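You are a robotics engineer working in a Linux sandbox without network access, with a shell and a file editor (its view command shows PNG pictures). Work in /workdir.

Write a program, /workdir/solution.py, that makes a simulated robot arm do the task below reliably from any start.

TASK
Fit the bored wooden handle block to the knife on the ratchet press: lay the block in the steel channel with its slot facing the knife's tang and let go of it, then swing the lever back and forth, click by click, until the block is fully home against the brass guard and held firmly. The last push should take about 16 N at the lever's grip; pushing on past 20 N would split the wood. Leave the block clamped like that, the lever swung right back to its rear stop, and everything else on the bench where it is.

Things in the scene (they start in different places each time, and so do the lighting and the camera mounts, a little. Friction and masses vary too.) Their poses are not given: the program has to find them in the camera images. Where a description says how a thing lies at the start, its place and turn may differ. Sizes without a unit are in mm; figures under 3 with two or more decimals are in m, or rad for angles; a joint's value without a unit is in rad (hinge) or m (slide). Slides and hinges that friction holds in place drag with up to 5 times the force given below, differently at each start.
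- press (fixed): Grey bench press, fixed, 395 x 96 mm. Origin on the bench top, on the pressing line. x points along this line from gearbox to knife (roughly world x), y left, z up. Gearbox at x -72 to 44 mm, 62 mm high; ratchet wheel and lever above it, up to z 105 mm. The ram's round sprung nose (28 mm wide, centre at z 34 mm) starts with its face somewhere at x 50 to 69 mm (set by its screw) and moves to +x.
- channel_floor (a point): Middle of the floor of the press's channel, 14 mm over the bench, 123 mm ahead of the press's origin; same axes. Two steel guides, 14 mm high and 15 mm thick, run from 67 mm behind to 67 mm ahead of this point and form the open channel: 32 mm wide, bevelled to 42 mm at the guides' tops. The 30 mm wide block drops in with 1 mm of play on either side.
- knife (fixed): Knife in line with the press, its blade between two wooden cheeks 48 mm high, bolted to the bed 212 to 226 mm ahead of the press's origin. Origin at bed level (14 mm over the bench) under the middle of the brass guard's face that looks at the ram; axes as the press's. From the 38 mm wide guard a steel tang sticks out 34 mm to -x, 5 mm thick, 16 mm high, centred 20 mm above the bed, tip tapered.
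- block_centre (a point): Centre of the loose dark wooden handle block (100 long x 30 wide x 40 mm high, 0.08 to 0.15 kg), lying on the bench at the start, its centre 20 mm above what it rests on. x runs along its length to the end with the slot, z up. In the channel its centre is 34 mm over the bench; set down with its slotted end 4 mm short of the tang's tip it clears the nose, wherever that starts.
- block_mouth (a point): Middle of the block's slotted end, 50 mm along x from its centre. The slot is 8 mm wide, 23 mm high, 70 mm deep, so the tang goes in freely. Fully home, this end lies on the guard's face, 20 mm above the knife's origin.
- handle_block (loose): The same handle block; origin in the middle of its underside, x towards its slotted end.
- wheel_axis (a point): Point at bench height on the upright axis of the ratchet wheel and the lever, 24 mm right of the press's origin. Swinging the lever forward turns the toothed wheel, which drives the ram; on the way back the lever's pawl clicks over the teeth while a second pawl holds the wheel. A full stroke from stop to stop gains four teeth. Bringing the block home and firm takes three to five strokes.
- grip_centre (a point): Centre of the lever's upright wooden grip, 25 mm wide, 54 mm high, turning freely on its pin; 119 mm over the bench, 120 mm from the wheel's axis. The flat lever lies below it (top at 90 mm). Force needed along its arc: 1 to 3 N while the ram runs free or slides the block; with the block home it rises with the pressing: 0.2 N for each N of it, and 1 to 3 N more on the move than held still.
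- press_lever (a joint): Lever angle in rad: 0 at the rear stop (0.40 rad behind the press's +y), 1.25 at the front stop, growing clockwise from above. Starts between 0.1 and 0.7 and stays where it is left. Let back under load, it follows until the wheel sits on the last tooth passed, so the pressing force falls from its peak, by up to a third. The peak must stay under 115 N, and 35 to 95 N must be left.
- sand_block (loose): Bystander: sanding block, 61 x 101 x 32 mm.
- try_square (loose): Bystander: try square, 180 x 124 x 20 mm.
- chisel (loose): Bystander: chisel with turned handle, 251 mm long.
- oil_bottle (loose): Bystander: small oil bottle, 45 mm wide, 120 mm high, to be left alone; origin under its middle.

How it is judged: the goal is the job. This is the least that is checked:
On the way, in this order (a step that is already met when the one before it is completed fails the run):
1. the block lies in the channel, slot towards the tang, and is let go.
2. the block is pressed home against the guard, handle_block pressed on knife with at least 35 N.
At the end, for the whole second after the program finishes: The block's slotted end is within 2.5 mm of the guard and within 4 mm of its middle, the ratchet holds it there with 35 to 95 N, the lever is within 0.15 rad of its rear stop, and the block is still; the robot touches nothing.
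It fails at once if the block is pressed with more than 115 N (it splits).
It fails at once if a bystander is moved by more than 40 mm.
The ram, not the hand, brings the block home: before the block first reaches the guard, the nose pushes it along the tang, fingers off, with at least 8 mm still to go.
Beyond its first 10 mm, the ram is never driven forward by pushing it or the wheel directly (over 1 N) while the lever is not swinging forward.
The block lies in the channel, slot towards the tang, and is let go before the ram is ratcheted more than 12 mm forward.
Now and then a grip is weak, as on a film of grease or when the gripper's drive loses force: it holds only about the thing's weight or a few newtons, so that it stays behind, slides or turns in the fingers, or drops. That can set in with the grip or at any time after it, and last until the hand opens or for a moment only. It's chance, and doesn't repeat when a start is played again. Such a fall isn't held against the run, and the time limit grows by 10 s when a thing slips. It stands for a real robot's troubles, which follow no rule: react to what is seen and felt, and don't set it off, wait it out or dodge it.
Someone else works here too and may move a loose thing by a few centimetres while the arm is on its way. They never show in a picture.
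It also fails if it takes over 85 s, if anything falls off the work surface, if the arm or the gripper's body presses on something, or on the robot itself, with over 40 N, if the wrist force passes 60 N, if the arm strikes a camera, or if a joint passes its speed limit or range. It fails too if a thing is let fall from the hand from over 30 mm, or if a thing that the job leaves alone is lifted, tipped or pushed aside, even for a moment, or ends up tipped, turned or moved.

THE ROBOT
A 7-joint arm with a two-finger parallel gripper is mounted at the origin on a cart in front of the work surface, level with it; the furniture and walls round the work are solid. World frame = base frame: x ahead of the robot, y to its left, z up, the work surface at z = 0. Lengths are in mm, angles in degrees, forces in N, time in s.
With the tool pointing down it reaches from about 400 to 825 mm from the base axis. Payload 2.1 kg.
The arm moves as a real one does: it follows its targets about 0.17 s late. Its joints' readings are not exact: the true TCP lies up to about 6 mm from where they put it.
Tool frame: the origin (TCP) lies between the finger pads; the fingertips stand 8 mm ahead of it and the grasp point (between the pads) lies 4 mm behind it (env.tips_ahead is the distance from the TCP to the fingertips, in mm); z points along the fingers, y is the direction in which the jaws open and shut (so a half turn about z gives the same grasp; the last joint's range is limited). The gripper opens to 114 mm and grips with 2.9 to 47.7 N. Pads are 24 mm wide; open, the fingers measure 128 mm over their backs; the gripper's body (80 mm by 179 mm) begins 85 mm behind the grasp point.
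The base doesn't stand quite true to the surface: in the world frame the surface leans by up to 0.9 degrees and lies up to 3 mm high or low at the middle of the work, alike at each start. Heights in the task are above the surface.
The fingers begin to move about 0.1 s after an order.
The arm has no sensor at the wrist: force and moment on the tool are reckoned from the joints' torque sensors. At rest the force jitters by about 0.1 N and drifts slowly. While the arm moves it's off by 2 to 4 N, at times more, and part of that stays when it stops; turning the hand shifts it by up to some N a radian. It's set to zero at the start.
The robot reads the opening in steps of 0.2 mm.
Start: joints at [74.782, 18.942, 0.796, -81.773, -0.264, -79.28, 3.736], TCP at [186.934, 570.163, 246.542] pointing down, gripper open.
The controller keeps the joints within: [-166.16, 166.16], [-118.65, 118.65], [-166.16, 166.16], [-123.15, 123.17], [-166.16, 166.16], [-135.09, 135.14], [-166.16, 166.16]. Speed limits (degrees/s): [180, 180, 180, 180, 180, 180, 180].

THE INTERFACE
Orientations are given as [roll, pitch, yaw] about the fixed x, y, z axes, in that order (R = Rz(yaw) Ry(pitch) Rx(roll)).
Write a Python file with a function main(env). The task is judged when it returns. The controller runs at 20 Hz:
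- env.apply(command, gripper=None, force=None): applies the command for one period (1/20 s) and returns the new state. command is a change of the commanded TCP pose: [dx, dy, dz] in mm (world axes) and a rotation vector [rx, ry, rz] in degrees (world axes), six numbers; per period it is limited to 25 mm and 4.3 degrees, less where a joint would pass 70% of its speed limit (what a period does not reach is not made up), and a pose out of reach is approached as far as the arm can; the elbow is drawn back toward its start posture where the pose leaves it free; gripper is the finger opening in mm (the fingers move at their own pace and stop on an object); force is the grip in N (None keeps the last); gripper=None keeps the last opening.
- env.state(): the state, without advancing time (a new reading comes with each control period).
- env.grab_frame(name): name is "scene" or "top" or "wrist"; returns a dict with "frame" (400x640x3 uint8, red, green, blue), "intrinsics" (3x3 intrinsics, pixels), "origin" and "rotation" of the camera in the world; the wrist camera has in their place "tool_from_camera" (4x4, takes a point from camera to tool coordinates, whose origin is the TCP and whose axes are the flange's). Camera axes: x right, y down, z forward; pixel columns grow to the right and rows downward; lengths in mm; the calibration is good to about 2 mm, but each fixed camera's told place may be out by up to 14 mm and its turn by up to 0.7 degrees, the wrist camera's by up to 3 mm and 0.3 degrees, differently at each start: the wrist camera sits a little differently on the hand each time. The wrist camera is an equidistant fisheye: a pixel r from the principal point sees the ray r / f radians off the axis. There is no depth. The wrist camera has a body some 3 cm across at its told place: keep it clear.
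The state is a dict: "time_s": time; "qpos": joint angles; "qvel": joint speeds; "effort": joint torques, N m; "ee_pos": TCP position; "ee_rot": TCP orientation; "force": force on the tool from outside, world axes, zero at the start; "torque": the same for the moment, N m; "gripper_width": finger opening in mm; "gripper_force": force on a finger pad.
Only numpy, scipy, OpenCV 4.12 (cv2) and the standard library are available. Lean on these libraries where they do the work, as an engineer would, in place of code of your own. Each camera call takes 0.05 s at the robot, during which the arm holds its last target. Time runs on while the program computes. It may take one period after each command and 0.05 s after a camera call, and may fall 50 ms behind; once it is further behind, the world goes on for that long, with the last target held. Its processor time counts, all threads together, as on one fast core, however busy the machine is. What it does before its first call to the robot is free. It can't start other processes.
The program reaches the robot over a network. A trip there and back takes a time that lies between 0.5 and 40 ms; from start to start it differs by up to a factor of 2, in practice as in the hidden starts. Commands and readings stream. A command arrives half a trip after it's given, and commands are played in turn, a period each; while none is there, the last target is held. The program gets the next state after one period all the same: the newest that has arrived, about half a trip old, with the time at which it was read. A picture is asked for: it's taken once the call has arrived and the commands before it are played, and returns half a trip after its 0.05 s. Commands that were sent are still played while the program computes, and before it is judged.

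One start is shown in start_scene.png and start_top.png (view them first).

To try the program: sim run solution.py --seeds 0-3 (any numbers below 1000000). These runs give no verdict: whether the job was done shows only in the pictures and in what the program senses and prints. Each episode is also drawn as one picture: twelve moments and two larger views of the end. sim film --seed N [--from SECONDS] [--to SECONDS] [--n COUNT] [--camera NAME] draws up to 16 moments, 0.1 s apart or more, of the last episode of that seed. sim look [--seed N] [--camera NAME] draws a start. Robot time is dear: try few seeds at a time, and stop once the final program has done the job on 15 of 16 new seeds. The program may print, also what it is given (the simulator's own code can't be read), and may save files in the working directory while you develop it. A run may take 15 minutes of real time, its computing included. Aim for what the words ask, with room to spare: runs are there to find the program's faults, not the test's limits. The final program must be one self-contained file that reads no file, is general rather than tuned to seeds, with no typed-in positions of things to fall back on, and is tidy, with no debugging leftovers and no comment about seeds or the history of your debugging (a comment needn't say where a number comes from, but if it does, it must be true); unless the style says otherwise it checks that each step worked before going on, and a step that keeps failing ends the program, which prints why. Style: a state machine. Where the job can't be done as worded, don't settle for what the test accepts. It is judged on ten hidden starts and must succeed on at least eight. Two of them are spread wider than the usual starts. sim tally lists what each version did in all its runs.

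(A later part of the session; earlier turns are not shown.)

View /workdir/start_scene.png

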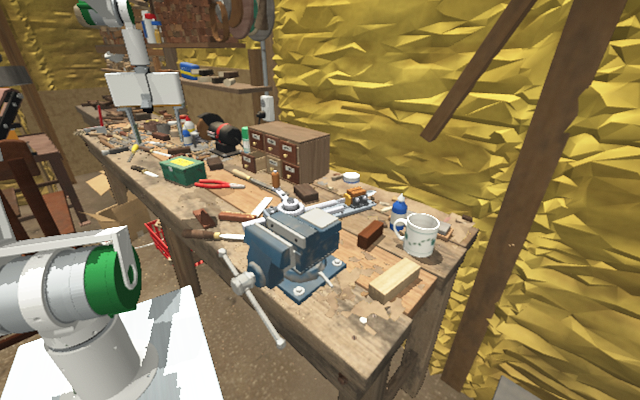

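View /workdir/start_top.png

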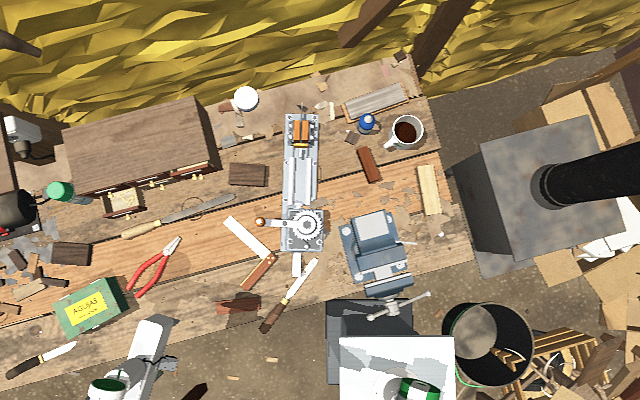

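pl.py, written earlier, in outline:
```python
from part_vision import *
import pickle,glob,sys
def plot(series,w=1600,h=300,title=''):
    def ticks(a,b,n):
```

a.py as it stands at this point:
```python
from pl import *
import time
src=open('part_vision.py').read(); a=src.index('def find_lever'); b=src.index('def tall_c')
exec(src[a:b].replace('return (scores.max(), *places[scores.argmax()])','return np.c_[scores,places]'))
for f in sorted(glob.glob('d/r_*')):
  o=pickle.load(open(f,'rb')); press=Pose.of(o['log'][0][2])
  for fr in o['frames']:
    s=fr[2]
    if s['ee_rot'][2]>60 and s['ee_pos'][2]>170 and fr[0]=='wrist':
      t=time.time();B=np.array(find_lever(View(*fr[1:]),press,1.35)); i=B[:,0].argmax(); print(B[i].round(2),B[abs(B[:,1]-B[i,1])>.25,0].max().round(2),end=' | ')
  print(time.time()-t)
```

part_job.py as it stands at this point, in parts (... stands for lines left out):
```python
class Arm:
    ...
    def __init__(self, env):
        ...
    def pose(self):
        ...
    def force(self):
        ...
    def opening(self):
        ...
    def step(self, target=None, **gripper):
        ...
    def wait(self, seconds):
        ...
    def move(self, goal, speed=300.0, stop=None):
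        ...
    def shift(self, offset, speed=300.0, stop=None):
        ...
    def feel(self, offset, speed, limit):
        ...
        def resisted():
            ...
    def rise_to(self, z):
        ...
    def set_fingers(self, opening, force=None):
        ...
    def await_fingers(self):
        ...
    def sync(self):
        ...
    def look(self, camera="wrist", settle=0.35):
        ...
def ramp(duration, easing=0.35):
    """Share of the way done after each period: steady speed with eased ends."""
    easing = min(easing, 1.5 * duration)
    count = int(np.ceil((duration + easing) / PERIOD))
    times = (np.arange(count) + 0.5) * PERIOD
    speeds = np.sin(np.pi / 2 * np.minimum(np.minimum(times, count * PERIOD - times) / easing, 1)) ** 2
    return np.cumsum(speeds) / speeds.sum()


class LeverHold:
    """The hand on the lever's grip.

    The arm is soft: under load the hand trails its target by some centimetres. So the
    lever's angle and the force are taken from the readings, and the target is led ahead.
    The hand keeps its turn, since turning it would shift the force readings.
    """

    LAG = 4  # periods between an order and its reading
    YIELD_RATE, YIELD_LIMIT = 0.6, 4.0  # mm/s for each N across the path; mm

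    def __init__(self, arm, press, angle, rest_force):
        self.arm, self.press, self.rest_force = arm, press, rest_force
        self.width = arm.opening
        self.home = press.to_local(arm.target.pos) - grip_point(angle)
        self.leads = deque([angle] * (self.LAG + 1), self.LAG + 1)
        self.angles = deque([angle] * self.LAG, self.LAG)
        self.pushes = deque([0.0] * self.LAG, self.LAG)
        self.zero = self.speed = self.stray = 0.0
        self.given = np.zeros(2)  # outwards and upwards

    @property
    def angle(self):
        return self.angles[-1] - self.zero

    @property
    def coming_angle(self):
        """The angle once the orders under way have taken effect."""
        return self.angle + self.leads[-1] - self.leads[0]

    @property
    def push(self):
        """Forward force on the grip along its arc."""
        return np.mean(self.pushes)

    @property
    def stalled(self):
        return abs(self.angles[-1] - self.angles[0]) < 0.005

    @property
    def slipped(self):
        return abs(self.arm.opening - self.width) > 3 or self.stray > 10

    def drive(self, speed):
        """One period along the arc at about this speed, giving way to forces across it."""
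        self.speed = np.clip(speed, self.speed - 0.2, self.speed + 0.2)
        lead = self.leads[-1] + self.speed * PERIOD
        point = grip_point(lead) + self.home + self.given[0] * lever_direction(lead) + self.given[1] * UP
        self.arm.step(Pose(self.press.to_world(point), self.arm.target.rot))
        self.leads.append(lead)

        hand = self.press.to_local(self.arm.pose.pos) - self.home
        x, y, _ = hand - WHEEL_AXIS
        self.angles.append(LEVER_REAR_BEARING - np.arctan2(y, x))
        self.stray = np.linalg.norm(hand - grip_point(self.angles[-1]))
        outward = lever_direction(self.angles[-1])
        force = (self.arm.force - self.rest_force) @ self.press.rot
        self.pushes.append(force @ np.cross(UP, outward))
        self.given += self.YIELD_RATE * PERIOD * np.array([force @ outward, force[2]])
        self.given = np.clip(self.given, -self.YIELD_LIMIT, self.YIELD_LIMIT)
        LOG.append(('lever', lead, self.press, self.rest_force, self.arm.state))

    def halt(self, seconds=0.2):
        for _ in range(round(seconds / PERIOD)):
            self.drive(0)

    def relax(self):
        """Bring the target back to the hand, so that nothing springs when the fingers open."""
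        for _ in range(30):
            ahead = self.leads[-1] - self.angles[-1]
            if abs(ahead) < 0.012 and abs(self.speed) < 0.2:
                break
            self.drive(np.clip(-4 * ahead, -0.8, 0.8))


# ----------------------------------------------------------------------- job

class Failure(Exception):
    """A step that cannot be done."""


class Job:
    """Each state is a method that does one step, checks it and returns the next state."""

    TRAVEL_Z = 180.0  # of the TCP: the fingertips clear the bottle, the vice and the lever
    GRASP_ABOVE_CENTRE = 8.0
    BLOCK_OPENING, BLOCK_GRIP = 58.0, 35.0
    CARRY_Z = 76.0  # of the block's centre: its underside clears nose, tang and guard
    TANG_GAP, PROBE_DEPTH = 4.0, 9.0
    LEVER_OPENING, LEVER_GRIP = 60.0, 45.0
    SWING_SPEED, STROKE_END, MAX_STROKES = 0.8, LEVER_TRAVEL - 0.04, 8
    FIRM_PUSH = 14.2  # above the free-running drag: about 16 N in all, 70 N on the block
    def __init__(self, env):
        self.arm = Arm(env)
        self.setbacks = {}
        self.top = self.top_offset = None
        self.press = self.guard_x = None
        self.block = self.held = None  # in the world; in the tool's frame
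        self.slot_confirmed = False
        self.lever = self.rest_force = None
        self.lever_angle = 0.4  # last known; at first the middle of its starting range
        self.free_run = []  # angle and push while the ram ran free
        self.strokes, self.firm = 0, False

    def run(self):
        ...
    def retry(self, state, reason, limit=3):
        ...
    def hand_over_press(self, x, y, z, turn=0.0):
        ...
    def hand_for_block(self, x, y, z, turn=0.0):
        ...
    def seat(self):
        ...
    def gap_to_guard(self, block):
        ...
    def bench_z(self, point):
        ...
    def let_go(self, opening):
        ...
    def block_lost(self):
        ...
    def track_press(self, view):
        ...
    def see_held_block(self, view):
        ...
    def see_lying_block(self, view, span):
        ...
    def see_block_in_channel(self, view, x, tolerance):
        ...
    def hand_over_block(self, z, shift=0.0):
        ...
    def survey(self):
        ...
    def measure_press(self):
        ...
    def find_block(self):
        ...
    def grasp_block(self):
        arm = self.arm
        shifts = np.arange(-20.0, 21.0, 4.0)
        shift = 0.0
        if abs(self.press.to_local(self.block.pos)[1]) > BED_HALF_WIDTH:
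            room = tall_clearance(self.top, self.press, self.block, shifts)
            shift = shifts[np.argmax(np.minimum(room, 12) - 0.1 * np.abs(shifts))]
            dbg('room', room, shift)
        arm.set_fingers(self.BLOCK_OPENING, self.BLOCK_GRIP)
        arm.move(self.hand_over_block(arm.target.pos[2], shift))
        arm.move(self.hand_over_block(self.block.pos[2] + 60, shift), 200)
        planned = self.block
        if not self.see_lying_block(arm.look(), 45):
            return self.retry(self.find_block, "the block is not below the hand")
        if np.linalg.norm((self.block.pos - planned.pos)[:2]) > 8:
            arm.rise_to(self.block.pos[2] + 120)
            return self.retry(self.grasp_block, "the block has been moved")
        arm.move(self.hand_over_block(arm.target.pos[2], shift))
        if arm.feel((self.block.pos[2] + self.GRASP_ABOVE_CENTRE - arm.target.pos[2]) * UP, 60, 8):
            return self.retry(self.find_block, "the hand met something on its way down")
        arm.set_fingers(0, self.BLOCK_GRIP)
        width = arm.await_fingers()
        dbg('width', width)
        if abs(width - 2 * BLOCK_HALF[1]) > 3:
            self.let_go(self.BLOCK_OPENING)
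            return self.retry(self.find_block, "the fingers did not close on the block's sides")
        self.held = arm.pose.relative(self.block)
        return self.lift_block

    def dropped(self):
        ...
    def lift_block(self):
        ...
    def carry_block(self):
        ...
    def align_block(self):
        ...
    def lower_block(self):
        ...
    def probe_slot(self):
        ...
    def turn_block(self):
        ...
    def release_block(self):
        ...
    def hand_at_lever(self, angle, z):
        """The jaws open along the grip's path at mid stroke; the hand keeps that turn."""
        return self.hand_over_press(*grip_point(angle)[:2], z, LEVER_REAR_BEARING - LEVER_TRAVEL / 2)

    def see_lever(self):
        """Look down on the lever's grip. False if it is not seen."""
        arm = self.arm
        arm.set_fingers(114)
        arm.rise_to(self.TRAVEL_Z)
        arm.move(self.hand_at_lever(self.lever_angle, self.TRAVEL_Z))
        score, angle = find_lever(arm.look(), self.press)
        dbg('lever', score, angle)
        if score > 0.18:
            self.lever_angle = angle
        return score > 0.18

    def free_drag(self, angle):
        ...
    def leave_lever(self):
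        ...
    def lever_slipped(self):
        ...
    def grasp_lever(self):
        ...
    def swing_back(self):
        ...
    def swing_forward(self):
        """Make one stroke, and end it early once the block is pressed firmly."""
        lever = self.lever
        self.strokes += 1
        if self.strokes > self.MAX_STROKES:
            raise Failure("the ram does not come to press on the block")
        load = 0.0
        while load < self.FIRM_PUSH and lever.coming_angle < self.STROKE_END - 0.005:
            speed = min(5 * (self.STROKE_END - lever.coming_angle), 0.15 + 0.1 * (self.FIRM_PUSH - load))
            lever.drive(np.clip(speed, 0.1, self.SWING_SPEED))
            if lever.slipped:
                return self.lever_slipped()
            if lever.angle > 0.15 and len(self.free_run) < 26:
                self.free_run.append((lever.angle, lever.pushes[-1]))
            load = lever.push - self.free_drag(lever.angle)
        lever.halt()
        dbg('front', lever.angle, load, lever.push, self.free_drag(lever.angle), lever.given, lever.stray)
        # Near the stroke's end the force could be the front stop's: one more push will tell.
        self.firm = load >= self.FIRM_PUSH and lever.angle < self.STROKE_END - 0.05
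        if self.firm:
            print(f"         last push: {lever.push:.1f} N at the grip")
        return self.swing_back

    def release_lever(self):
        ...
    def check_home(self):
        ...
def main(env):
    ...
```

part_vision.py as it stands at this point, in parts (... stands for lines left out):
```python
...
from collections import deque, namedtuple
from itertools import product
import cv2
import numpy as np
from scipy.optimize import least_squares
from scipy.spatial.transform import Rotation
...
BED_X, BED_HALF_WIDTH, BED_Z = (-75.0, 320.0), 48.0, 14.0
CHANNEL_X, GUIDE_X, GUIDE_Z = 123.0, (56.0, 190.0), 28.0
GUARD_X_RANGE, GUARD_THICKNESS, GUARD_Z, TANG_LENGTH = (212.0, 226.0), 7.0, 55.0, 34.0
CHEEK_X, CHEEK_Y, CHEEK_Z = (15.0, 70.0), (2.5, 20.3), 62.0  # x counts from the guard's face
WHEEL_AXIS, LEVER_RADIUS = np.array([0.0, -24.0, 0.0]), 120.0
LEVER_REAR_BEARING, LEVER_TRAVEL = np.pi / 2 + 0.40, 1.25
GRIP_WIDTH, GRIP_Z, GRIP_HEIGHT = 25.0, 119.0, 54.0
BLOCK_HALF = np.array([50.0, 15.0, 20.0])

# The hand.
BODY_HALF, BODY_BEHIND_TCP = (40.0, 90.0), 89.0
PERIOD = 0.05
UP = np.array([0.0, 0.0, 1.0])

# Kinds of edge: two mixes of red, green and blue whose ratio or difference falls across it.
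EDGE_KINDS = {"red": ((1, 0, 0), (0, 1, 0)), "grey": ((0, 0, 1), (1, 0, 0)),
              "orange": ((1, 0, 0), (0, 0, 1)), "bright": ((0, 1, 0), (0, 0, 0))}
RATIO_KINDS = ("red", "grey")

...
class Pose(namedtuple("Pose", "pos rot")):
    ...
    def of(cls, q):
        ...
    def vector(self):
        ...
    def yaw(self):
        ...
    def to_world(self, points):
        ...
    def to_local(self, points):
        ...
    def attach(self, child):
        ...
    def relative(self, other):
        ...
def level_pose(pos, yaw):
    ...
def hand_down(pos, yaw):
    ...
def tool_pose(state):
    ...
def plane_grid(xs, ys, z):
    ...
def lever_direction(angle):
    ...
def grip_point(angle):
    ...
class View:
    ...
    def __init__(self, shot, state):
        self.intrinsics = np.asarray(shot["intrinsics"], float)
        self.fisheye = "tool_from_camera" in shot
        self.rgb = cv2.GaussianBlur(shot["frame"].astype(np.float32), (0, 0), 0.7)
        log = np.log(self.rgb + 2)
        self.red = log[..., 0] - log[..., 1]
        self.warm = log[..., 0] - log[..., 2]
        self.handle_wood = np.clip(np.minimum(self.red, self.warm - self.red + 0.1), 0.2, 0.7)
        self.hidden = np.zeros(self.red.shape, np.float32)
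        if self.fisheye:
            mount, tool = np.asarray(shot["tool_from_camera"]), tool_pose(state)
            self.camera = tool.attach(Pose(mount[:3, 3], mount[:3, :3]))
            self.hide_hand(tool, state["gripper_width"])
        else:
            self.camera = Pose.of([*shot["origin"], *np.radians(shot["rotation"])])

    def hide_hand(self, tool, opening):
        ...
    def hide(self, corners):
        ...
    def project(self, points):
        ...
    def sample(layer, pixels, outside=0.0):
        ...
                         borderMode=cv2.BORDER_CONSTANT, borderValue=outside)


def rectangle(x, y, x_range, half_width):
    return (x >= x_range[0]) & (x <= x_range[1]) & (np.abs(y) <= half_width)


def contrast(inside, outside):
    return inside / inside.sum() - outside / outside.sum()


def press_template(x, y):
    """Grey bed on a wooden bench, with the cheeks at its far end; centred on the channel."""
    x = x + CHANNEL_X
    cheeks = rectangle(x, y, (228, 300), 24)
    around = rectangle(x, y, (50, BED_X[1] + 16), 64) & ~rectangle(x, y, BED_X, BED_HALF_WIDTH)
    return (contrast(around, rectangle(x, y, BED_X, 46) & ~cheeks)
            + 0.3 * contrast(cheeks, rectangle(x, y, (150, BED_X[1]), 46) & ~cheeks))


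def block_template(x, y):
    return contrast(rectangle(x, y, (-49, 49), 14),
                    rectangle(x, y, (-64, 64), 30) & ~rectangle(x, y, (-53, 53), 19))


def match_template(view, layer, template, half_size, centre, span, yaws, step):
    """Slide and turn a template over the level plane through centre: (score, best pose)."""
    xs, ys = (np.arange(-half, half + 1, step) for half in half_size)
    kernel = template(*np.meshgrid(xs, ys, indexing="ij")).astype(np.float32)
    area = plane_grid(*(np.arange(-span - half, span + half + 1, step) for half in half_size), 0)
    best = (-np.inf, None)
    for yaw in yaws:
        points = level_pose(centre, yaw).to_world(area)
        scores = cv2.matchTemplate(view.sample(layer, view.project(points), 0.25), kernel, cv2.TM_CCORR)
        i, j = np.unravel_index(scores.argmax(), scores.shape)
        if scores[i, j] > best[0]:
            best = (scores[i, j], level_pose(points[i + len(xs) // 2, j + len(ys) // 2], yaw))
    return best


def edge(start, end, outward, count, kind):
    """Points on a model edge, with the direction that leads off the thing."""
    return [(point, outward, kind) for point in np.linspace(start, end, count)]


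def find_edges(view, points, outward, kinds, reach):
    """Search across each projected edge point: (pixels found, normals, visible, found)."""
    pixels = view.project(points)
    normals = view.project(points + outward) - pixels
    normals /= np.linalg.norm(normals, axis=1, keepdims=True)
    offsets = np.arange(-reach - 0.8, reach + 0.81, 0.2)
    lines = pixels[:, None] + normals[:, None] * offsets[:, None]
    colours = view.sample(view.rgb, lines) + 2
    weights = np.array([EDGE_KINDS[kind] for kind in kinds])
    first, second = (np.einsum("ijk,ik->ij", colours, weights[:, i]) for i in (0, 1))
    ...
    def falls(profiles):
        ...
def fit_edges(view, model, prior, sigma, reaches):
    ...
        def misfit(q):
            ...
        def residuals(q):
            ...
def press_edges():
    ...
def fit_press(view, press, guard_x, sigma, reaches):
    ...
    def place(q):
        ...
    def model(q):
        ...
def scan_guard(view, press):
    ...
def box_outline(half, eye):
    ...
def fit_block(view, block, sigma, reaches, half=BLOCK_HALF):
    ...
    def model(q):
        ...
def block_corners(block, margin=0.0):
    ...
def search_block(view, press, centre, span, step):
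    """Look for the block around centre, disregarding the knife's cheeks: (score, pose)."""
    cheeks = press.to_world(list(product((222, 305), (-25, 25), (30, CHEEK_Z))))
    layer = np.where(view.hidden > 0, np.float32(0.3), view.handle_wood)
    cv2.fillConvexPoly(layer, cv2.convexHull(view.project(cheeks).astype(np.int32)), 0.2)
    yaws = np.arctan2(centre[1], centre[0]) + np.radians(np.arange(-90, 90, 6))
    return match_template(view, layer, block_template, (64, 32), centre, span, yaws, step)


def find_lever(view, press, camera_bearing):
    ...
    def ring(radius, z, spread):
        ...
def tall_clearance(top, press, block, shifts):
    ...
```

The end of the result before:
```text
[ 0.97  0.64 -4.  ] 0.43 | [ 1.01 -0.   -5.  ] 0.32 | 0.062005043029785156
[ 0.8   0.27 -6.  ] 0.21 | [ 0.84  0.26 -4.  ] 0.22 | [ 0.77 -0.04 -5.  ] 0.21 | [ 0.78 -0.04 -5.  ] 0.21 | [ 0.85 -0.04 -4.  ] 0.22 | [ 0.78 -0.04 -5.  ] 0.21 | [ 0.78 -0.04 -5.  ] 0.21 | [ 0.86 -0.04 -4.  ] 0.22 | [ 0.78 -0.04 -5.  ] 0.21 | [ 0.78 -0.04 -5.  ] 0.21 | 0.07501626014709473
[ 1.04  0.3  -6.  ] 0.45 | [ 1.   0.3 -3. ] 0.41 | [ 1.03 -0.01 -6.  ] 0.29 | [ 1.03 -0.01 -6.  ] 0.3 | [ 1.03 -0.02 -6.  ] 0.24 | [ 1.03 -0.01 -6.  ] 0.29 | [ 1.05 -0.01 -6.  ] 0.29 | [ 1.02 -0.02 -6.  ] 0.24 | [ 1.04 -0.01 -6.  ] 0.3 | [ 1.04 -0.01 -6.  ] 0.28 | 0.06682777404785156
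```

```bash
cd /workdir; python3 - <<'E'
s=open('part_job.py').read()
def rep(a,b,n=1):
    global s
    assert s.count(a)>=1,a
    s=s.replace(a,b)
rep('''        return self.hand_over_press(*grip_point(angle)[:2], z, LEVER_REAR_BEARING - LEVER_TRAVEL / 2)''',
'''        x, y, _ = grip_point(angle) + self.lever_stray * lever_direction(angle)
        return self.hand_over_press(x, y, z, self.LEVER_HAND_TURN)''')
rep('''        """The jaws open along the grip's path at mid stroke; the hand keeps that turn."""\n''','')
rep('''    SWING_SPEED, STROKE_END, MAX_STROKES = 0.8, LEVER_TRAVEL - 0.04, 8
    FIRM_PUSH = 14.2 ''','''    LEVER_HAND_TURN = LEVER_REAR_BEARING - LEVER_TRAVEL / 2  # jaws along the arc at mid stroke
    SWING_SPEED, MAX_STROKES = 0.85, 8
    FIRM_PUSH = 13.8 ''')
rep('''score, angle = find_lever(arm.look(), self.press)
        dbg('lever', score, angle)
        if score > 0.18:
            self.lever_angle = angle
        return score > 0.18''','''score, angle, stray = find_lever(arm.look(), self.press, self.LEVER_HAND_TURN)
        dbg('lever', score, angle, stray)
        if score < 0.55:
            return False
        self.lever_angle, self.lever_stray = angle, stray
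        return True''')
rep('''        self.free_run = []''','''        self.lever_stray = 0.0
        self.free_run = []''')
rep('self.stray > 10','self.stray > 14')
rep('np.minimum(room, 12)','np.minimum(room, 6)')
rep('''        load = 0.0
        while load < self.FIRM_PUSH and lever.coming_angle < self.STROKE_END - 0.005:
            speed = min(5 * (self.STROKE_END - lever.coming_angle), 0.15 + 0.1 * (self.FIRM_PUSH - load))
            lever.drive(np.clip(speed, 0.1, self.SWING_SPEED))''','''        load, near_front = 0.0, False
        while load < self.FIRM_PUSH and lever.coming_angle < LEVER_TRAVEL - 0.005:
            if near_front and lever.stalled and load > 3:
                break
            speed = min(5 * (LEVER_TRAVEL - lever.coming_angle), 0.15 + 0.1 * (self.FIRM_PUSH - load))
            lever.drive(np.clip(speed, 0.15, self.SWING_SPEED))''')
rep('''            load = lever.push - self.free_drag(lever.angle)
''','''            load = lever.push - self.free_drag(lever.angle)
            near_front = lever.angle > LEVER_TRAVEL - 0.08
''')
rep('''load >= self.FIRM_PUSH and lever.angle < self.STROKE_END - 0.05''','load >= self.FIRM_PUSH and not near_front')
open('part_job.py','w').write(s)
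E
cat part_vision.py part_job.py dev_tail.py > dev.py; sim run dev.py --seeds 3-6 | grep -v -e ' \. held' -e '\. rear'
```

```text
seed 3: ran (50.99 s, 0.17 s of it while the program computed)
  peaks (forces smoothed over 0.04 s; joint_speed as a share of its limit): {'wrist_N': 16.97, 'joint_speed': 0.45}; upsets: ['handle_block was moved 25 mm at 1.7 s']
  printed:
      0.0 s  survey
               . survey 0.552 0.283 [448.46 260.24   0.     0.     0.     3.  ] [616.27  73.39  30.     0.     0.    43.02]
      0.1 s  measure_press
               . press 0.951 217.587 [450.5  271.66  -1.55  -0.     0.26   1.73]
      2.5 s  find_block
               . lying 0.204 0.974 [ 140.02 -171.24   19.87    0.5    -0.43   40.17]
      4.1 s  grasp_block
               . room [17.19 21.01 24.83 24.83 24.83 24.83 21.59 17.77 13.95 10.13  7.39] 0.0
               . lying 0.202 0.974 [ 140.57 -172.15   20.24    0.21   -0.29   40.01]
               . width 29.784
      8.1 s  lift_block
      8.9 s  carry_block
     10.6 s  align_block
               . align [-2.43 -0.66  0.5 ] [ 0.03 -0.17 -0.01] [451.58 271.53  -2.32  -0.04   0.29   1.73]
               . align [ 0.49 -0.86  0.42] [ 0.04 -0.   -0.07] [451.49 271.58  -2.34  -0.07   0.29   1.76]
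     12.0 s  lower_block
               . lower True 3.084
     14.8 s  probe_slot
               . probe True 9.788
     17.2 s  release_block
               . seat 0.974 [-0.74  0.74  1.38] [-0.01 -1.47 -0.09]
     19.2 s  grasp_lever
               . lever 0.882 0.32 -3.0
     24.7 s  swing_back
     26.2 s  swing_forward
               . front 1.245 -0.004 2.268 2.446 [-0.04 -0.66] 1.105
     28.3 s  swing_back
     30.8 s  swing_forward
               . front 1.255 -0.23 2.42 2.437 [-2.19 -0.32] 1.132
     32.8 s  swing_back
     35.4 s  swing_forward
               . front 1.239 9.322 12.301 2.451 [-1.9   1.95] 0.839
     37.9 s  swing_back
     40.6 s  swing_forward
               . front 0.731 13.955 16.875 2.921 [1.49 3.59] 1.246
             last push: 16.9 N at the grip
     42.5 s  swing_back
     44.9 s  release_lever
               . drift [-1.01 -0.95 -1.62]
               . lever 0.871 -0.02 -3.0
     47.6 s  check_home
               . seat 0.987 [-1.62  0.66 -2.21] [ 0.06 -0.37  0.01]
    Done: the block is clamped home and the lever is at its rear stop.
seed 4: ran (51.99 s, 0.16 s of it while the program computed)
  peaks (forces smoothed over 0.04 s; joint_speed as a share of its limit): {'wrist_N': 17.31, 'joint_speed': 0.27}
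  printed:
      0.0 s  survey
               . survey 0.554 0.306 [435.61 287.39   0.     0.     0.    -6.  ] [571.5   47.14  30.     0.     0.     8.2 ]
      0.1 s  measure_press
               . press 0.965 224.934 [449.47 280.68  -5.23  -0.19   0.28  -6.68]
      2.5 s  find_block
               . lying 0.225 0.987 [ 158.   -226.95   18.63    0.02    0.08   18.51]
      4.2 s  grasp_block
               . room [17.19 21.01 24.83 28.65 32.47 36.29 40.11 43.93 47.75 51.57 55.39] 0.0
               . lying 0.233 1.0 [ 158.7  -227.06   20.     -0.03   -0.18   18.66]
               . width 29.784
      8.1 s  lift_block
      8.9 s  carry_block
     10.7 s  align_block
               . align [-2.32 -1.68 -0.89] [-0.03  0.46 -0.19] [450.23 281.36  -5.45  -0.19   0.37  -6.71]
               . align [-0.16 -0.28 -0.12] [-0.09 -0.05 -0.19] [450.53 281.11  -5.53  -0.22   0.41  -6.74]
     12.1 s  lower_block
               . lower True 2.836
     14.9 s  probe_slot
               . probe True 8.824
     17.4 s  release_block
               . seat 0.987 [-1.37  0.91  0.44] [ 0.09 -0.26 -0.15]
     19.3 s  grasp_lever
               . lever 0.792 0.4 -3.0
     24.9 s  swing_back
     26.5 s  swing_forward
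               . front 1.243 -0.904 0.606 1.561 [-1.05  0.02] 1.928
     28.5 s  swing_back
     31.1 s  swing_forward
               . front 1.253 0.086 1.664 1.557 [-0.86  0.58] 1.885
     33.2 s  swing_back
     35.7 s  swing_forward
               . front 1.246 1.651 3.712 1.56 [-0.52  0.33] 1.846
     37.9 s  swing_back
     40.4 s  swing_forward
               . front 1.059 14.229 16.26 1.628 [-1.45  2.25] 1.825
             last push: 16.3 N at the grip
     43.2 s  swing_back
     45.9 s  release_lever
               . drift [ 0.37 -1.07 -0.94]
               . lever 0.753 -0.01 -2.0
     48.6 s  check_home
               . seat 1.0 [-1.65  0.94 -2.11] [0.15 1.41 0.02]
    Done: the block is clamped home and the lever is at its rear stop.
seed 5: ran (50.99 s, 0.17 s of it while the program computed)
  peaks (forces smoothed over 0.04 s; joint_speed as a share of its limit): {'wrist_N': 17.1, 'joint_speed': 0.38}
  printed:
      0.0 s  survey
               . survey 0.578 0.314 [460.64 259.09   0.     0.     0.     3.  ] [636.82  68.35  30.     0.     0.    30.47]
      0.1 s  measure_press
               . press 0.944 216.272 [468.21 256.53  -3.57  -0.25   0.37   2.08]
      2.6 s  find_block
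               . lying 0.236 1.0 [ 163.2  -196.28   18.5     0.33    0.02   30.02]
      4.1 s  grasp_block
               . room [52.97 56.79 60.61 64.43 68.25 72.07 75.89 79.71 83.53 87.35 91.17] 0.0
               . lying 0.242 0.974 [ 163.5  -196.39   20.29   -0.01   -0.59   29.94]
               . width 29.784
      8.0 s  lift_block
      8.8 s  carry_block
     10.5 s  align_block
               . align [-2.04 -1.6   1.84] [0.01 0.52 0.31] [468.93 257.2   -4.73  -0.24   0.39   2.12]
               . align [0.93 0.37 0.1 ] [ 0.04  0.09 -0.06] [468.77 256.86  -5.15  -0.26   0.35   2.08]
     11.8 s  lower_block
               . lower True 2.672
     14.5 s  probe_slot
               . probe True 9.015
     17.0 s  release_block
               . seat 0.897 [-1.83 -0.73  0.5 ] [ 0.18 -0.67  0.05]
     18.9 s  grasp_lever
               . lever 1.007 0.39 -1.0
     24.5 s  swing_back
     26.2 s  swing_forward
               . front 1.237 -0.323 3.202 3.232 [-0.91  0.14] 2.478
     28.3 s  swing_back
     30.8 s  swing_forward
               . front 1.236 -0.479 3.017 3.231 [-0.37 -0.05] 2.495
     32.9 s  swing_back
     35.4 s  swing_forward
               . front 1.236 7.906 11.531 3.231 [-2.55  2.54] 2.372
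     37.9 s  swing_back
     40.6 s  swing_forward
               . front 0.784 13.806 17.575 2.967 [2.63 4.  ] 2.114
             last push: 17.6 N at the grip
     42.5 s  swing_back
     44.9 s  release_lever
               . drift [-1.21  1.24 -0.4 ]
               . lever 0.992 -0.02 0.0
     47.6 s  check_home
               . seat 1.0 [-1.56 -0.65 -3.23] [-0.12  1.47 -0.24]
    Done: the block is clamped home and the lever is at its rear stop.
seed 6: ran (47.93 s, 0.17 s of it while the program computed)
  peaks (forces smoothed over 0.04 s; joint_speed as a share of its limit): {'wrist_N': 16.35, 'joint_speed': 0.37}
  printed:
      0.0 s  survey
               . survey 0.501 0.219 [451.25 293.45   0.     0.     0.    -6.  ] [656.46  90.7   30.     0.     0.    26.07]
      0.1 s  measure_press
               . press 0.993 216.407 [454.18 294.3   -1.45  -0.19   0.08  -6.64]
      2.5 s  find_block
               . lying 0.241 0.987 [ 217.32 -178.31   19.06    0.22    0.22   30.61]
      4.1 s  grasp_block
               . room [200. 200. 200. 200. 200. 200. 200. 200. 200. 200. 200.] 0.0
               . lying 0.248 0.897 [ 217.5  -178.69   19.7     0.3    -0.14   30.66]
               . width 29.784
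      8.0 s  lift_block
      8.8 s  carry_block
     10.6 s  align_block
               . align [-2.13 -1.03  0.34] [0.01 0.98 0.  ] [455.18 294.23  -1.91  -0.23   0.2   -6.62]
               . align [ 0.43 -1.77 -0.41] [-0.14 -0.08 -0.23] [454.52 294.38  -1.89  -0.23   0.23  -6.64]
               . align [-0.65  1.35  0.48] [ 0.24 -0.09 -0.06] [455.38 294.14  -1.95  -0.29   0.24  -6.64]
     12.6 s  lower_block
               . lower True 2.901
     15.3 s  probe_slot
               . probe True 9.787
     17.8 s  release_block
               . seat 1.0 [-0.65 -0.16  1.4 ] [ 0.07 -1.15  0.37]
     19.7 s  grasp_lever
               . lever 1.007 0.69 -3.0
     25.3 s  swing_back
     27.4 s  swing_forward
               . front 1.249 -0.28 4.43 4.058 [-2.27 -1.23] 1.436
     29.5 s  swing_back
     32.2 s  swing_forward
               . front 1.248 1.422 5.288 4.058 [-2.36 -0.49] 1.359
     34.3 s  swing_back
     36.8 s  swing_forward
               . front 0.949 14.218 19.232 3.933 [-3.98  2.15] 1.845
             last push: 19.2 N at the grip
     39.2 s  swing_back
     41.9 s  release_lever
               . drift [-0.04 -0.19  0.46]
               . lever 1.045 -0.01 -3.0
     44.5 s  check_home
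               . seat 1.0 [-1.36 -0.57 -2.28] [-0.09  2.54  0.1 ]
    Done: the block is clamped home and the lever is at its rear stop.
seed 3 drawn, picture: /workdir/pics/film_13_3.png
seed 4 drawn, picture: /workdir/pics/film_13_4.png
seed 5 drawn, picture: /workdir/pics/film_13_5.png
seed 6 drawn, picture: /workdir/pics/film_13_6.png
4 run
```

```bash
cd /workdir; for s in $(seq 100 169); do sim look --seed $s --camera top ; done | awk '{print $2}' > l.txt; cat > a.py <<'E'
from pl import *
r=[]
for f in sorted(glob.glob('d/r_*'))[-4:]:
  o=pickle.load(open(f,'rb')); r.append(cv2.resize(cv2.convertScaleAbs(o['frames'][-1][1]['frame'][90:290,270:365,::-1],alpha=1.4),None,fx=5,fy=5,interpolation=cv2.INTER_CUBIC))
cv2.imwrite('m.png',np.hstack(r))
top=pickle.load(open(glob.glob('d/p0*')[0],'rb'))['top']; R=[]
np.set_printoptions(precision=2,suppress=True,linewidth=170)
for f in open('l.txt'):
    v=View(dict(top,frame=cv2.imread(f.strip())[...,::-1].copy()),None); warm=np.clip(v.warm,0,1)
    _,c=match_template(v,warm,press_template,(216,64),[600,0,20],500,np.radians(np.arange(-36,37,4)),6)
    sc,c=match_template(v,warm,press_template,(216,64),c.pos,16,c.yaw+np.radians(np.arange(-3,3.1,1)),2)
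    p=level_pose(c.to_world([-123,0,-20]),c.yaw)
    bs,b=search_block(v,p,p.to_world([123,0,30]),330,5)
    v.hide(block_corners(b,15)); b2,bb=search_block(v,p,p.to_world([123,0,30]),330,5)
    R.append([sc,*p.pos[:2],np.degrees(p.yaw),bs,*b.pos[:2],np.degrees(b.yaw),b2,*bb.pos[:2],bs-b2,*tall_clearance(v,p,b,[-20,0,20])])
R=np.array(R); print(R.min(0)); print(R.max(0)); print(R[np.argsort(R[:,11])[:6]]); print(R[np.argsort(R[:,13])[:6]])
E
python3 a.py
```

View /workdir/m.png

```text
[  0.49 435.76 246.02  -9.     0.11 275.45  13.98 -21.36   0.09 248.02 -45.35   0.   -21.01 -21.01 -21.01]
[  0.65 515.   337.1    7.     0.35 664.07 439.4   95.79   0.27 757.31 590.52   0.13 200.   200.   200.  ]
[[  0.51 494.15 267.7    2.     0.11 275.45 439.4   95.79   0.11 614.8   46.     0.    42.02  43.68  51.96]
 [  0.55 495.   302.22  -2.     0.27 599.01 130.28   1.74   0.26 729.92 -12.9    0.01  32.47  26.74   7.64]
 [  0.56 494.13 278.21  -5.     0.27 611.01  95.54  -0.55   0.26 717.89 -19.34   0.02  30.56  11.46  -9.55]
 [  0.6  500.27 260.41  -8.     0.27 626.11 106.3    3.36   0.25 749.29 -17.16   0.02  45.84  36.29  17.19]
 [  0.53 447.57 302.15  -8.     0.28 575.17  69.19  -9.41   0.26 710.7  -27.81   0.03  26.74  45.84  26.74]
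 [  0.56 487.07 292.29  -2.     0.28 632.84  31.17  25.27   0.26 754.04   0.79   0.03   6.56  20.5   32.86]]
[[  0.59 459.09 337.1    3.     0.31 664.07 138.94  48.56   0.2  714.9   -7.66   0.11 -21.01 -21.01 -21.01]
 [  0.53 470.44 283.88  -5.     0.33 588.7   45.41  48.73   0.26 725.64 -27.65   0.07 -18.85 -11.46 -11.46]
 [  0.53 478.78 314.31   4.     0.34 644.35 103.43  58.23   0.26 744.75   6.98   0.08 -11.46 -11.46 -11.46]
 [  0.62 437.45 273.28  -8.     0.31 584.25  62.19  48.61   0.23 716.31 -16.5    0.07 -13.37 -11.46 -11.46]
 [  0.56 483.   284.     0.     0.32 652.11  93.41  31.11   0.25 748.1  -36.15   0.07  -9.55  -9.55  -9.55]
 [  0.58 487.9  274.64  -5.     0.33 615.07 118.32  47.38   0.26 726.77  -2.76   0.07  -3.82  -3.82 -19.1 ]]
```

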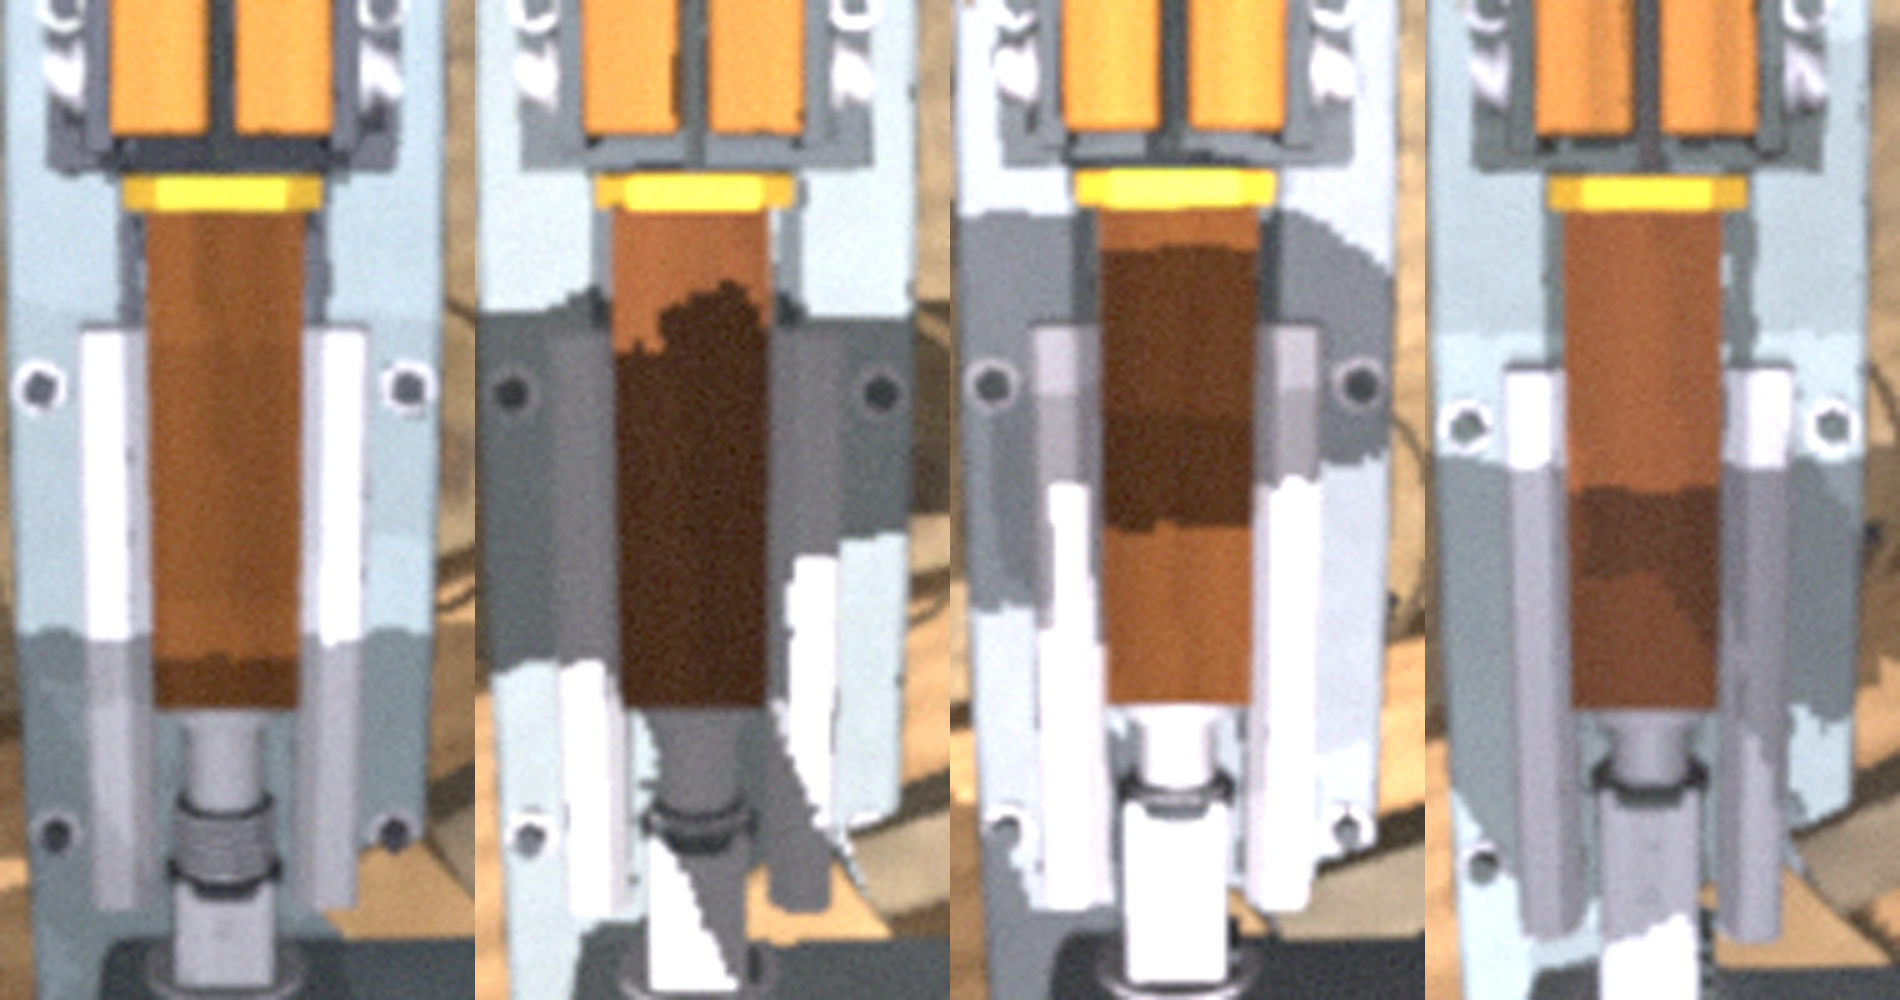

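```bash
cd /workdir; cat > a.py <<'E'
from pl import *
top=pickle.load(open(glob.glob('d/p0*')[0],'rb'))['top']; R=[];ims=[]
np.set_printoptions(precision=2,suppress=True,linewidth=170)
for f in open('l.txt'):
    im=cv2.imread(f.strip()); v=View(dict(top,frame=im[...,::-1].copy()),None)
    p=level_pose([475,285,0],0)
    yaws=np.radians(np.arange(-30,70,6))
    bs,b=match_template(v,v.handle_wood,block_template,(64,32),[615,85,30],55,yaws,3)
    u=v.project(b.to_world(plane_grid(np.arange(-35,36,10),[-5,5],0)))
    ben=v.project(plane_grid(np.arange(520,700,10),np.arange(0,180,10),0))
    R.append([bs,np.median(v.sample(v.red,u)),np.median(v.sample(v.warm-v.red,u)),np.median(v.sample(v.red,ben)),np.median(v.sample(v.warm-v.red,ben))]); ims.append(im)
R=np.array(R); o=np.argsort(R[:,0]); print(R[o[:8]]); print(R.min(0),np.median(R,0),R.max(0))
cv2.imwrite('m.png',np.hstack([cv2.resize(ims[i][80:340,200:460],None,fx=2.4,fy=2.4,interpolation=cv2.INTER_CUBIC) for i in o[:3]]))
E
python3 a.py
```

View /workdir/m.png

```text
[[0.1  0.45 0.38 0.18 0.26]
 [0.11 0.48 0.44 0.17 0.26]
 [0.11 0.32 0.28 0.21 0.26]
 [0.11 0.45 0.35 0.22 0.3 ]
 [0.17 0.39 0.32 0.2  0.26]
 [0.19 0.41 0.35 0.19 0.26]
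 [0.2  0.42 0.33 0.2  0.25]
 [0.2  0.42 0.34 0.21 0.29]]
[0.1  0.32 0.28 0.17 0.25] [0.29 0.51 0.46 0.21 0.29] [0.35 0.6  0.53 0.25 0.33]
```

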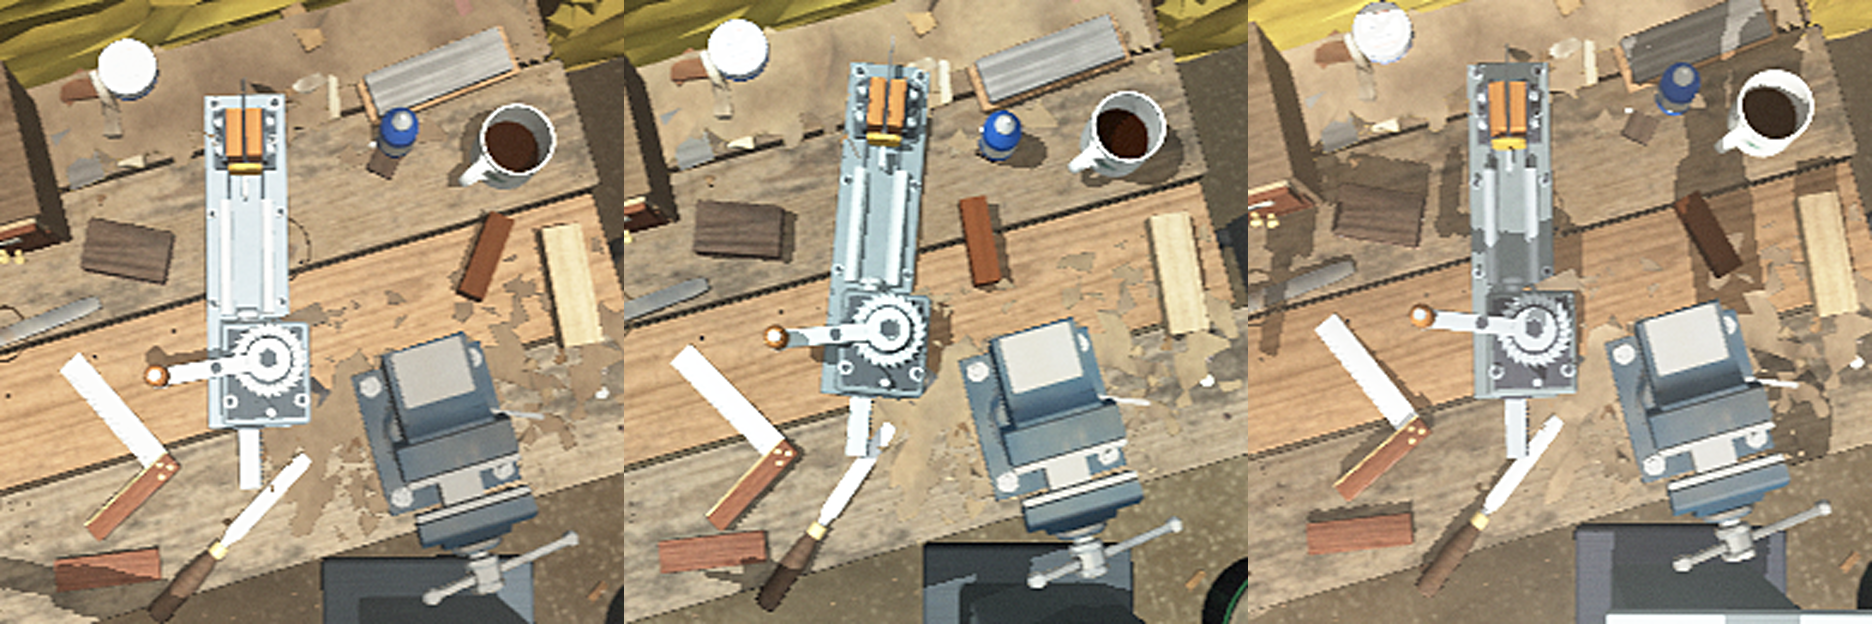

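```bash
cd /workdir; python3 - <<'E'
s=open('part_vision.py').read()
def rep(a,b):
    global s
    assert s.count(a)>=1,a
    s=s.replace(a,b)
a=s.index('def contrast'); b=s.index('def edge(')
s=s[:a]+'''def press_template(x, y):
    """Wooden bench beside a grey bed with wooden cheeks on it; centred on the channel."""
    x = x + CHANNEL_X
    cheeks = rectangle(x, y, (228, 300), 24)
    bench = rectangle(x, y, (50, BED_X[1] + 16), 64) & ~rectangle(x, y, BED_X, BED_HALF_WIDTH)
    bed = rectangle(x, y, BED_X, 46) & ~cheeks
    return [bench / bench.sum() + 0.3 * cheeks / cheeks.sum()], [1.3 * bed / bed.sum()]


def block_template(x, y):
    """Four lengths of the block, and a strip beyond each of its sides and ends."""
    lengths = [rectangle(x, y, (start, start + 25), 13) for start in (-50, -25, 0, 25)]
    beyond = [rectangle(x, y + 26 * s, (-45, 45), 5) for s in (-1, 1)]
    beyond += [rectangle(s * x, y, (56, 66), 15) for s in (-1, 1)]
    return [part / part.sum() for part in lengths], [part / part.sum() for part in beyond]


def match_template(view, layer, template, half_size, centre, span, yaws, step):
    """Slide and turn a template over the level plane through centre: (score, best pose).

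    A template is two lists of weights, for where the layer should be high and where low.
    The score is the least of the high parts less the greatest of the low parts.
    """
    xs, ys = (step * np.arange(-(half // step), half // step + 1) for half in half_size)
    kernels = template(*np.meshgrid(xs, ys, indexing="ij"))
    area = plane_grid(*(np.arange(-span - half, span + half + 1, step) for half in half_size), 0)
    best = (-np.inf, None)
    for yaw in yaws:
        points = level_pose(centre, yaw).to_world(area)
        plan = view.sample(layer, view.project(points), 0.25)
        high, low = ([cv2.matchTemplate(plan, k.astype(np.float32), cv2.TM_CCORR) for k in part] for part in kernels)
        scores = np.min(high, axis=0) - np.max(low, axis=0)
        i, j = np.unravel_index(scores.argmax(), scores.shape)
        if scores[i, j] > best[0]:
            best = (scores[i, j], level_pose(points[i + len(xs) // 2, j + len(ys) // 2], yaw))
    return best


'''+s[b:]
rep('block_template, (64, 32)','block_template, (66, 32)')
rep('''        log = np.log(self.rgb + 2)''','''        haze = np.percentile(self.rgb[::2, ::2].min(axis=2), 0.2)
        log = np.log(np.maximum(self.rgb - HZ * haze, 0) + 4)''')
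rep('PERIOD = 0.05','HZ=0.7\nPERIOD = 0.05')
open('part_vision.py','w').write(s)
E
cat > a.py <<'E'
from pl import *
import part_vision as pv,time
top=pickle.load(open(glob.glob('d/p0*')[0],'rb'))['top']
np.set_printoptions(precision=2,suppress=True,linewidth=170)
pv.HZ=float(sys.argv[1]);R=[]
for i,f in enumerate(open('l.txt')):
    v=View(dict(top,frame=cv2.imread(f.strip())[...,::-1].copy()),None); warm=np.clip(v.warm,0,1)
    _,c=match_template(v,warm,press_template,(216,64),[600,0,20],500,np.radians(np.arange(-36,37,4)),6)
    sc,c=match_template(v,warm,press_template,(216,64),c.pos,16,c.yaw+np.radians(np.arange(-3,3.1,1)),2)
    p=level_pose(c.to_world([-123,0,-20]),c.yaw); t=time.time()
    bs,b=search_block(v,p,p.to_world([123,0,30]),330,5); t=time.time()-t
    v.hide(block_corners(b,15)); b2,bb=search_block(v,p,p.to_world([123,0,30]),330,5)
    R.append([100+i,sc,*p.pos[:2],np.degrees(p.yaw),bs,*b.pos[:2],np.degrees(b.yaw),b2,*bb.pos[:2],bs-b2,np.percentile(v.rgb.min(2),.2),t,tall_clearance(v,p,b,[-20,-10,0,10,20]).max()])
R=np.array(R); print(R.min(0)); print(R.max(0)); print(R[np.argsort(R[:,12])[:5]]); print(R[np.argsort(R[:,-1])[:5]][:,[0,-1]].T)
E
python3 a.py 0 > o1 & python3 a.py 0.8 > o2; wait; cat o1 o2
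```

```text
[100.     0.45 435.86 246.02  -9.     0.07 271.38  31.15 -62.85   0.06 229.7   -3.3    0.01   8.68   0.11 -21.01]
[169.     0.64 707.06 374.64  39.     0.31 663.78 573.94  95.74   0.17 745.84 615.04   0.21  37.23   0.19 200.  ]
[[134.     0.51 665.07 306.85  36.     0.1  577.27  31.15   8.38   0.09 608.66 565.25   0.01  16.43   0.14  47.75]
 [160.     0.49 656.39 315.38  36.     0.07 601.94 573.94 -62.85   0.06 306.69 429.42   0.01  12.98   0.14 200.  ]
 [151.     0.5  495.22 267.57   2.     0.11 271.38 442.03  95.74   0.1  615.2   51.68   0.01  23.89   0.18  54.45]
 [135.     0.6  483.29 294.71  -3.     0.2  631.67 103.46 -10.56   0.16 283.58 456.95   0.03  20.25   0.14  55.39]
 [100.     0.52 467.15 305.64   2.     0.18 628.66 167.4    9.71   0.13 254.47 474.69   0.05  24.86   0.13 108.87]]
[[106.   120.   132.   164.   115.  ]
 [-21.01 -11.46 -11.46 -11.46 -10.95]]
[100.     0.52 435.86 246.02  -9.     0.11 567.78  31.88 -62.85   0.04 229.7  -23.66   0.01   8.68   0.1  -21.01]
[169.     0.72 707.06 374.64  39.     0.36 664.14 573.96  58.21   0.19 745.84 603.88   0.26  37.23   0.18 200.  ]
[[151.     0.59 495.22 267.57   2.     0.16 611.14  48.76  35.74   0.15 271.38 442.03   0.01  23.89   0.14   5.73]
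 [134.     0.54 665.07 306.85  36.     0.12 582.22  31.88   8.38   0.1  608.66 565.25   0.01  16.43   0.13  51.57]
 [115.     0.54 679.83 307.4   39.     0.12 584.34  47.73  26.39   0.1  619.45 570.87   0.02  13.83   0.16 112.69]
 [160.     0.56 657.65 313.68  37.     0.11 601.91 573.96 -62.85   0.07 306.66 429.43   0.04  12.98   0.16 200.  ]
 [135.     0.69 483.29 294.71  -3.     0.24 631.67 103.46 -10.56   0.18 283.58 456.95   0.06  20.25   0.15  55.39]]
[[106.   120.   164.   118.   151.  ]
 [-21.01 -11.46  -9.55   1.91   5.73]]
```

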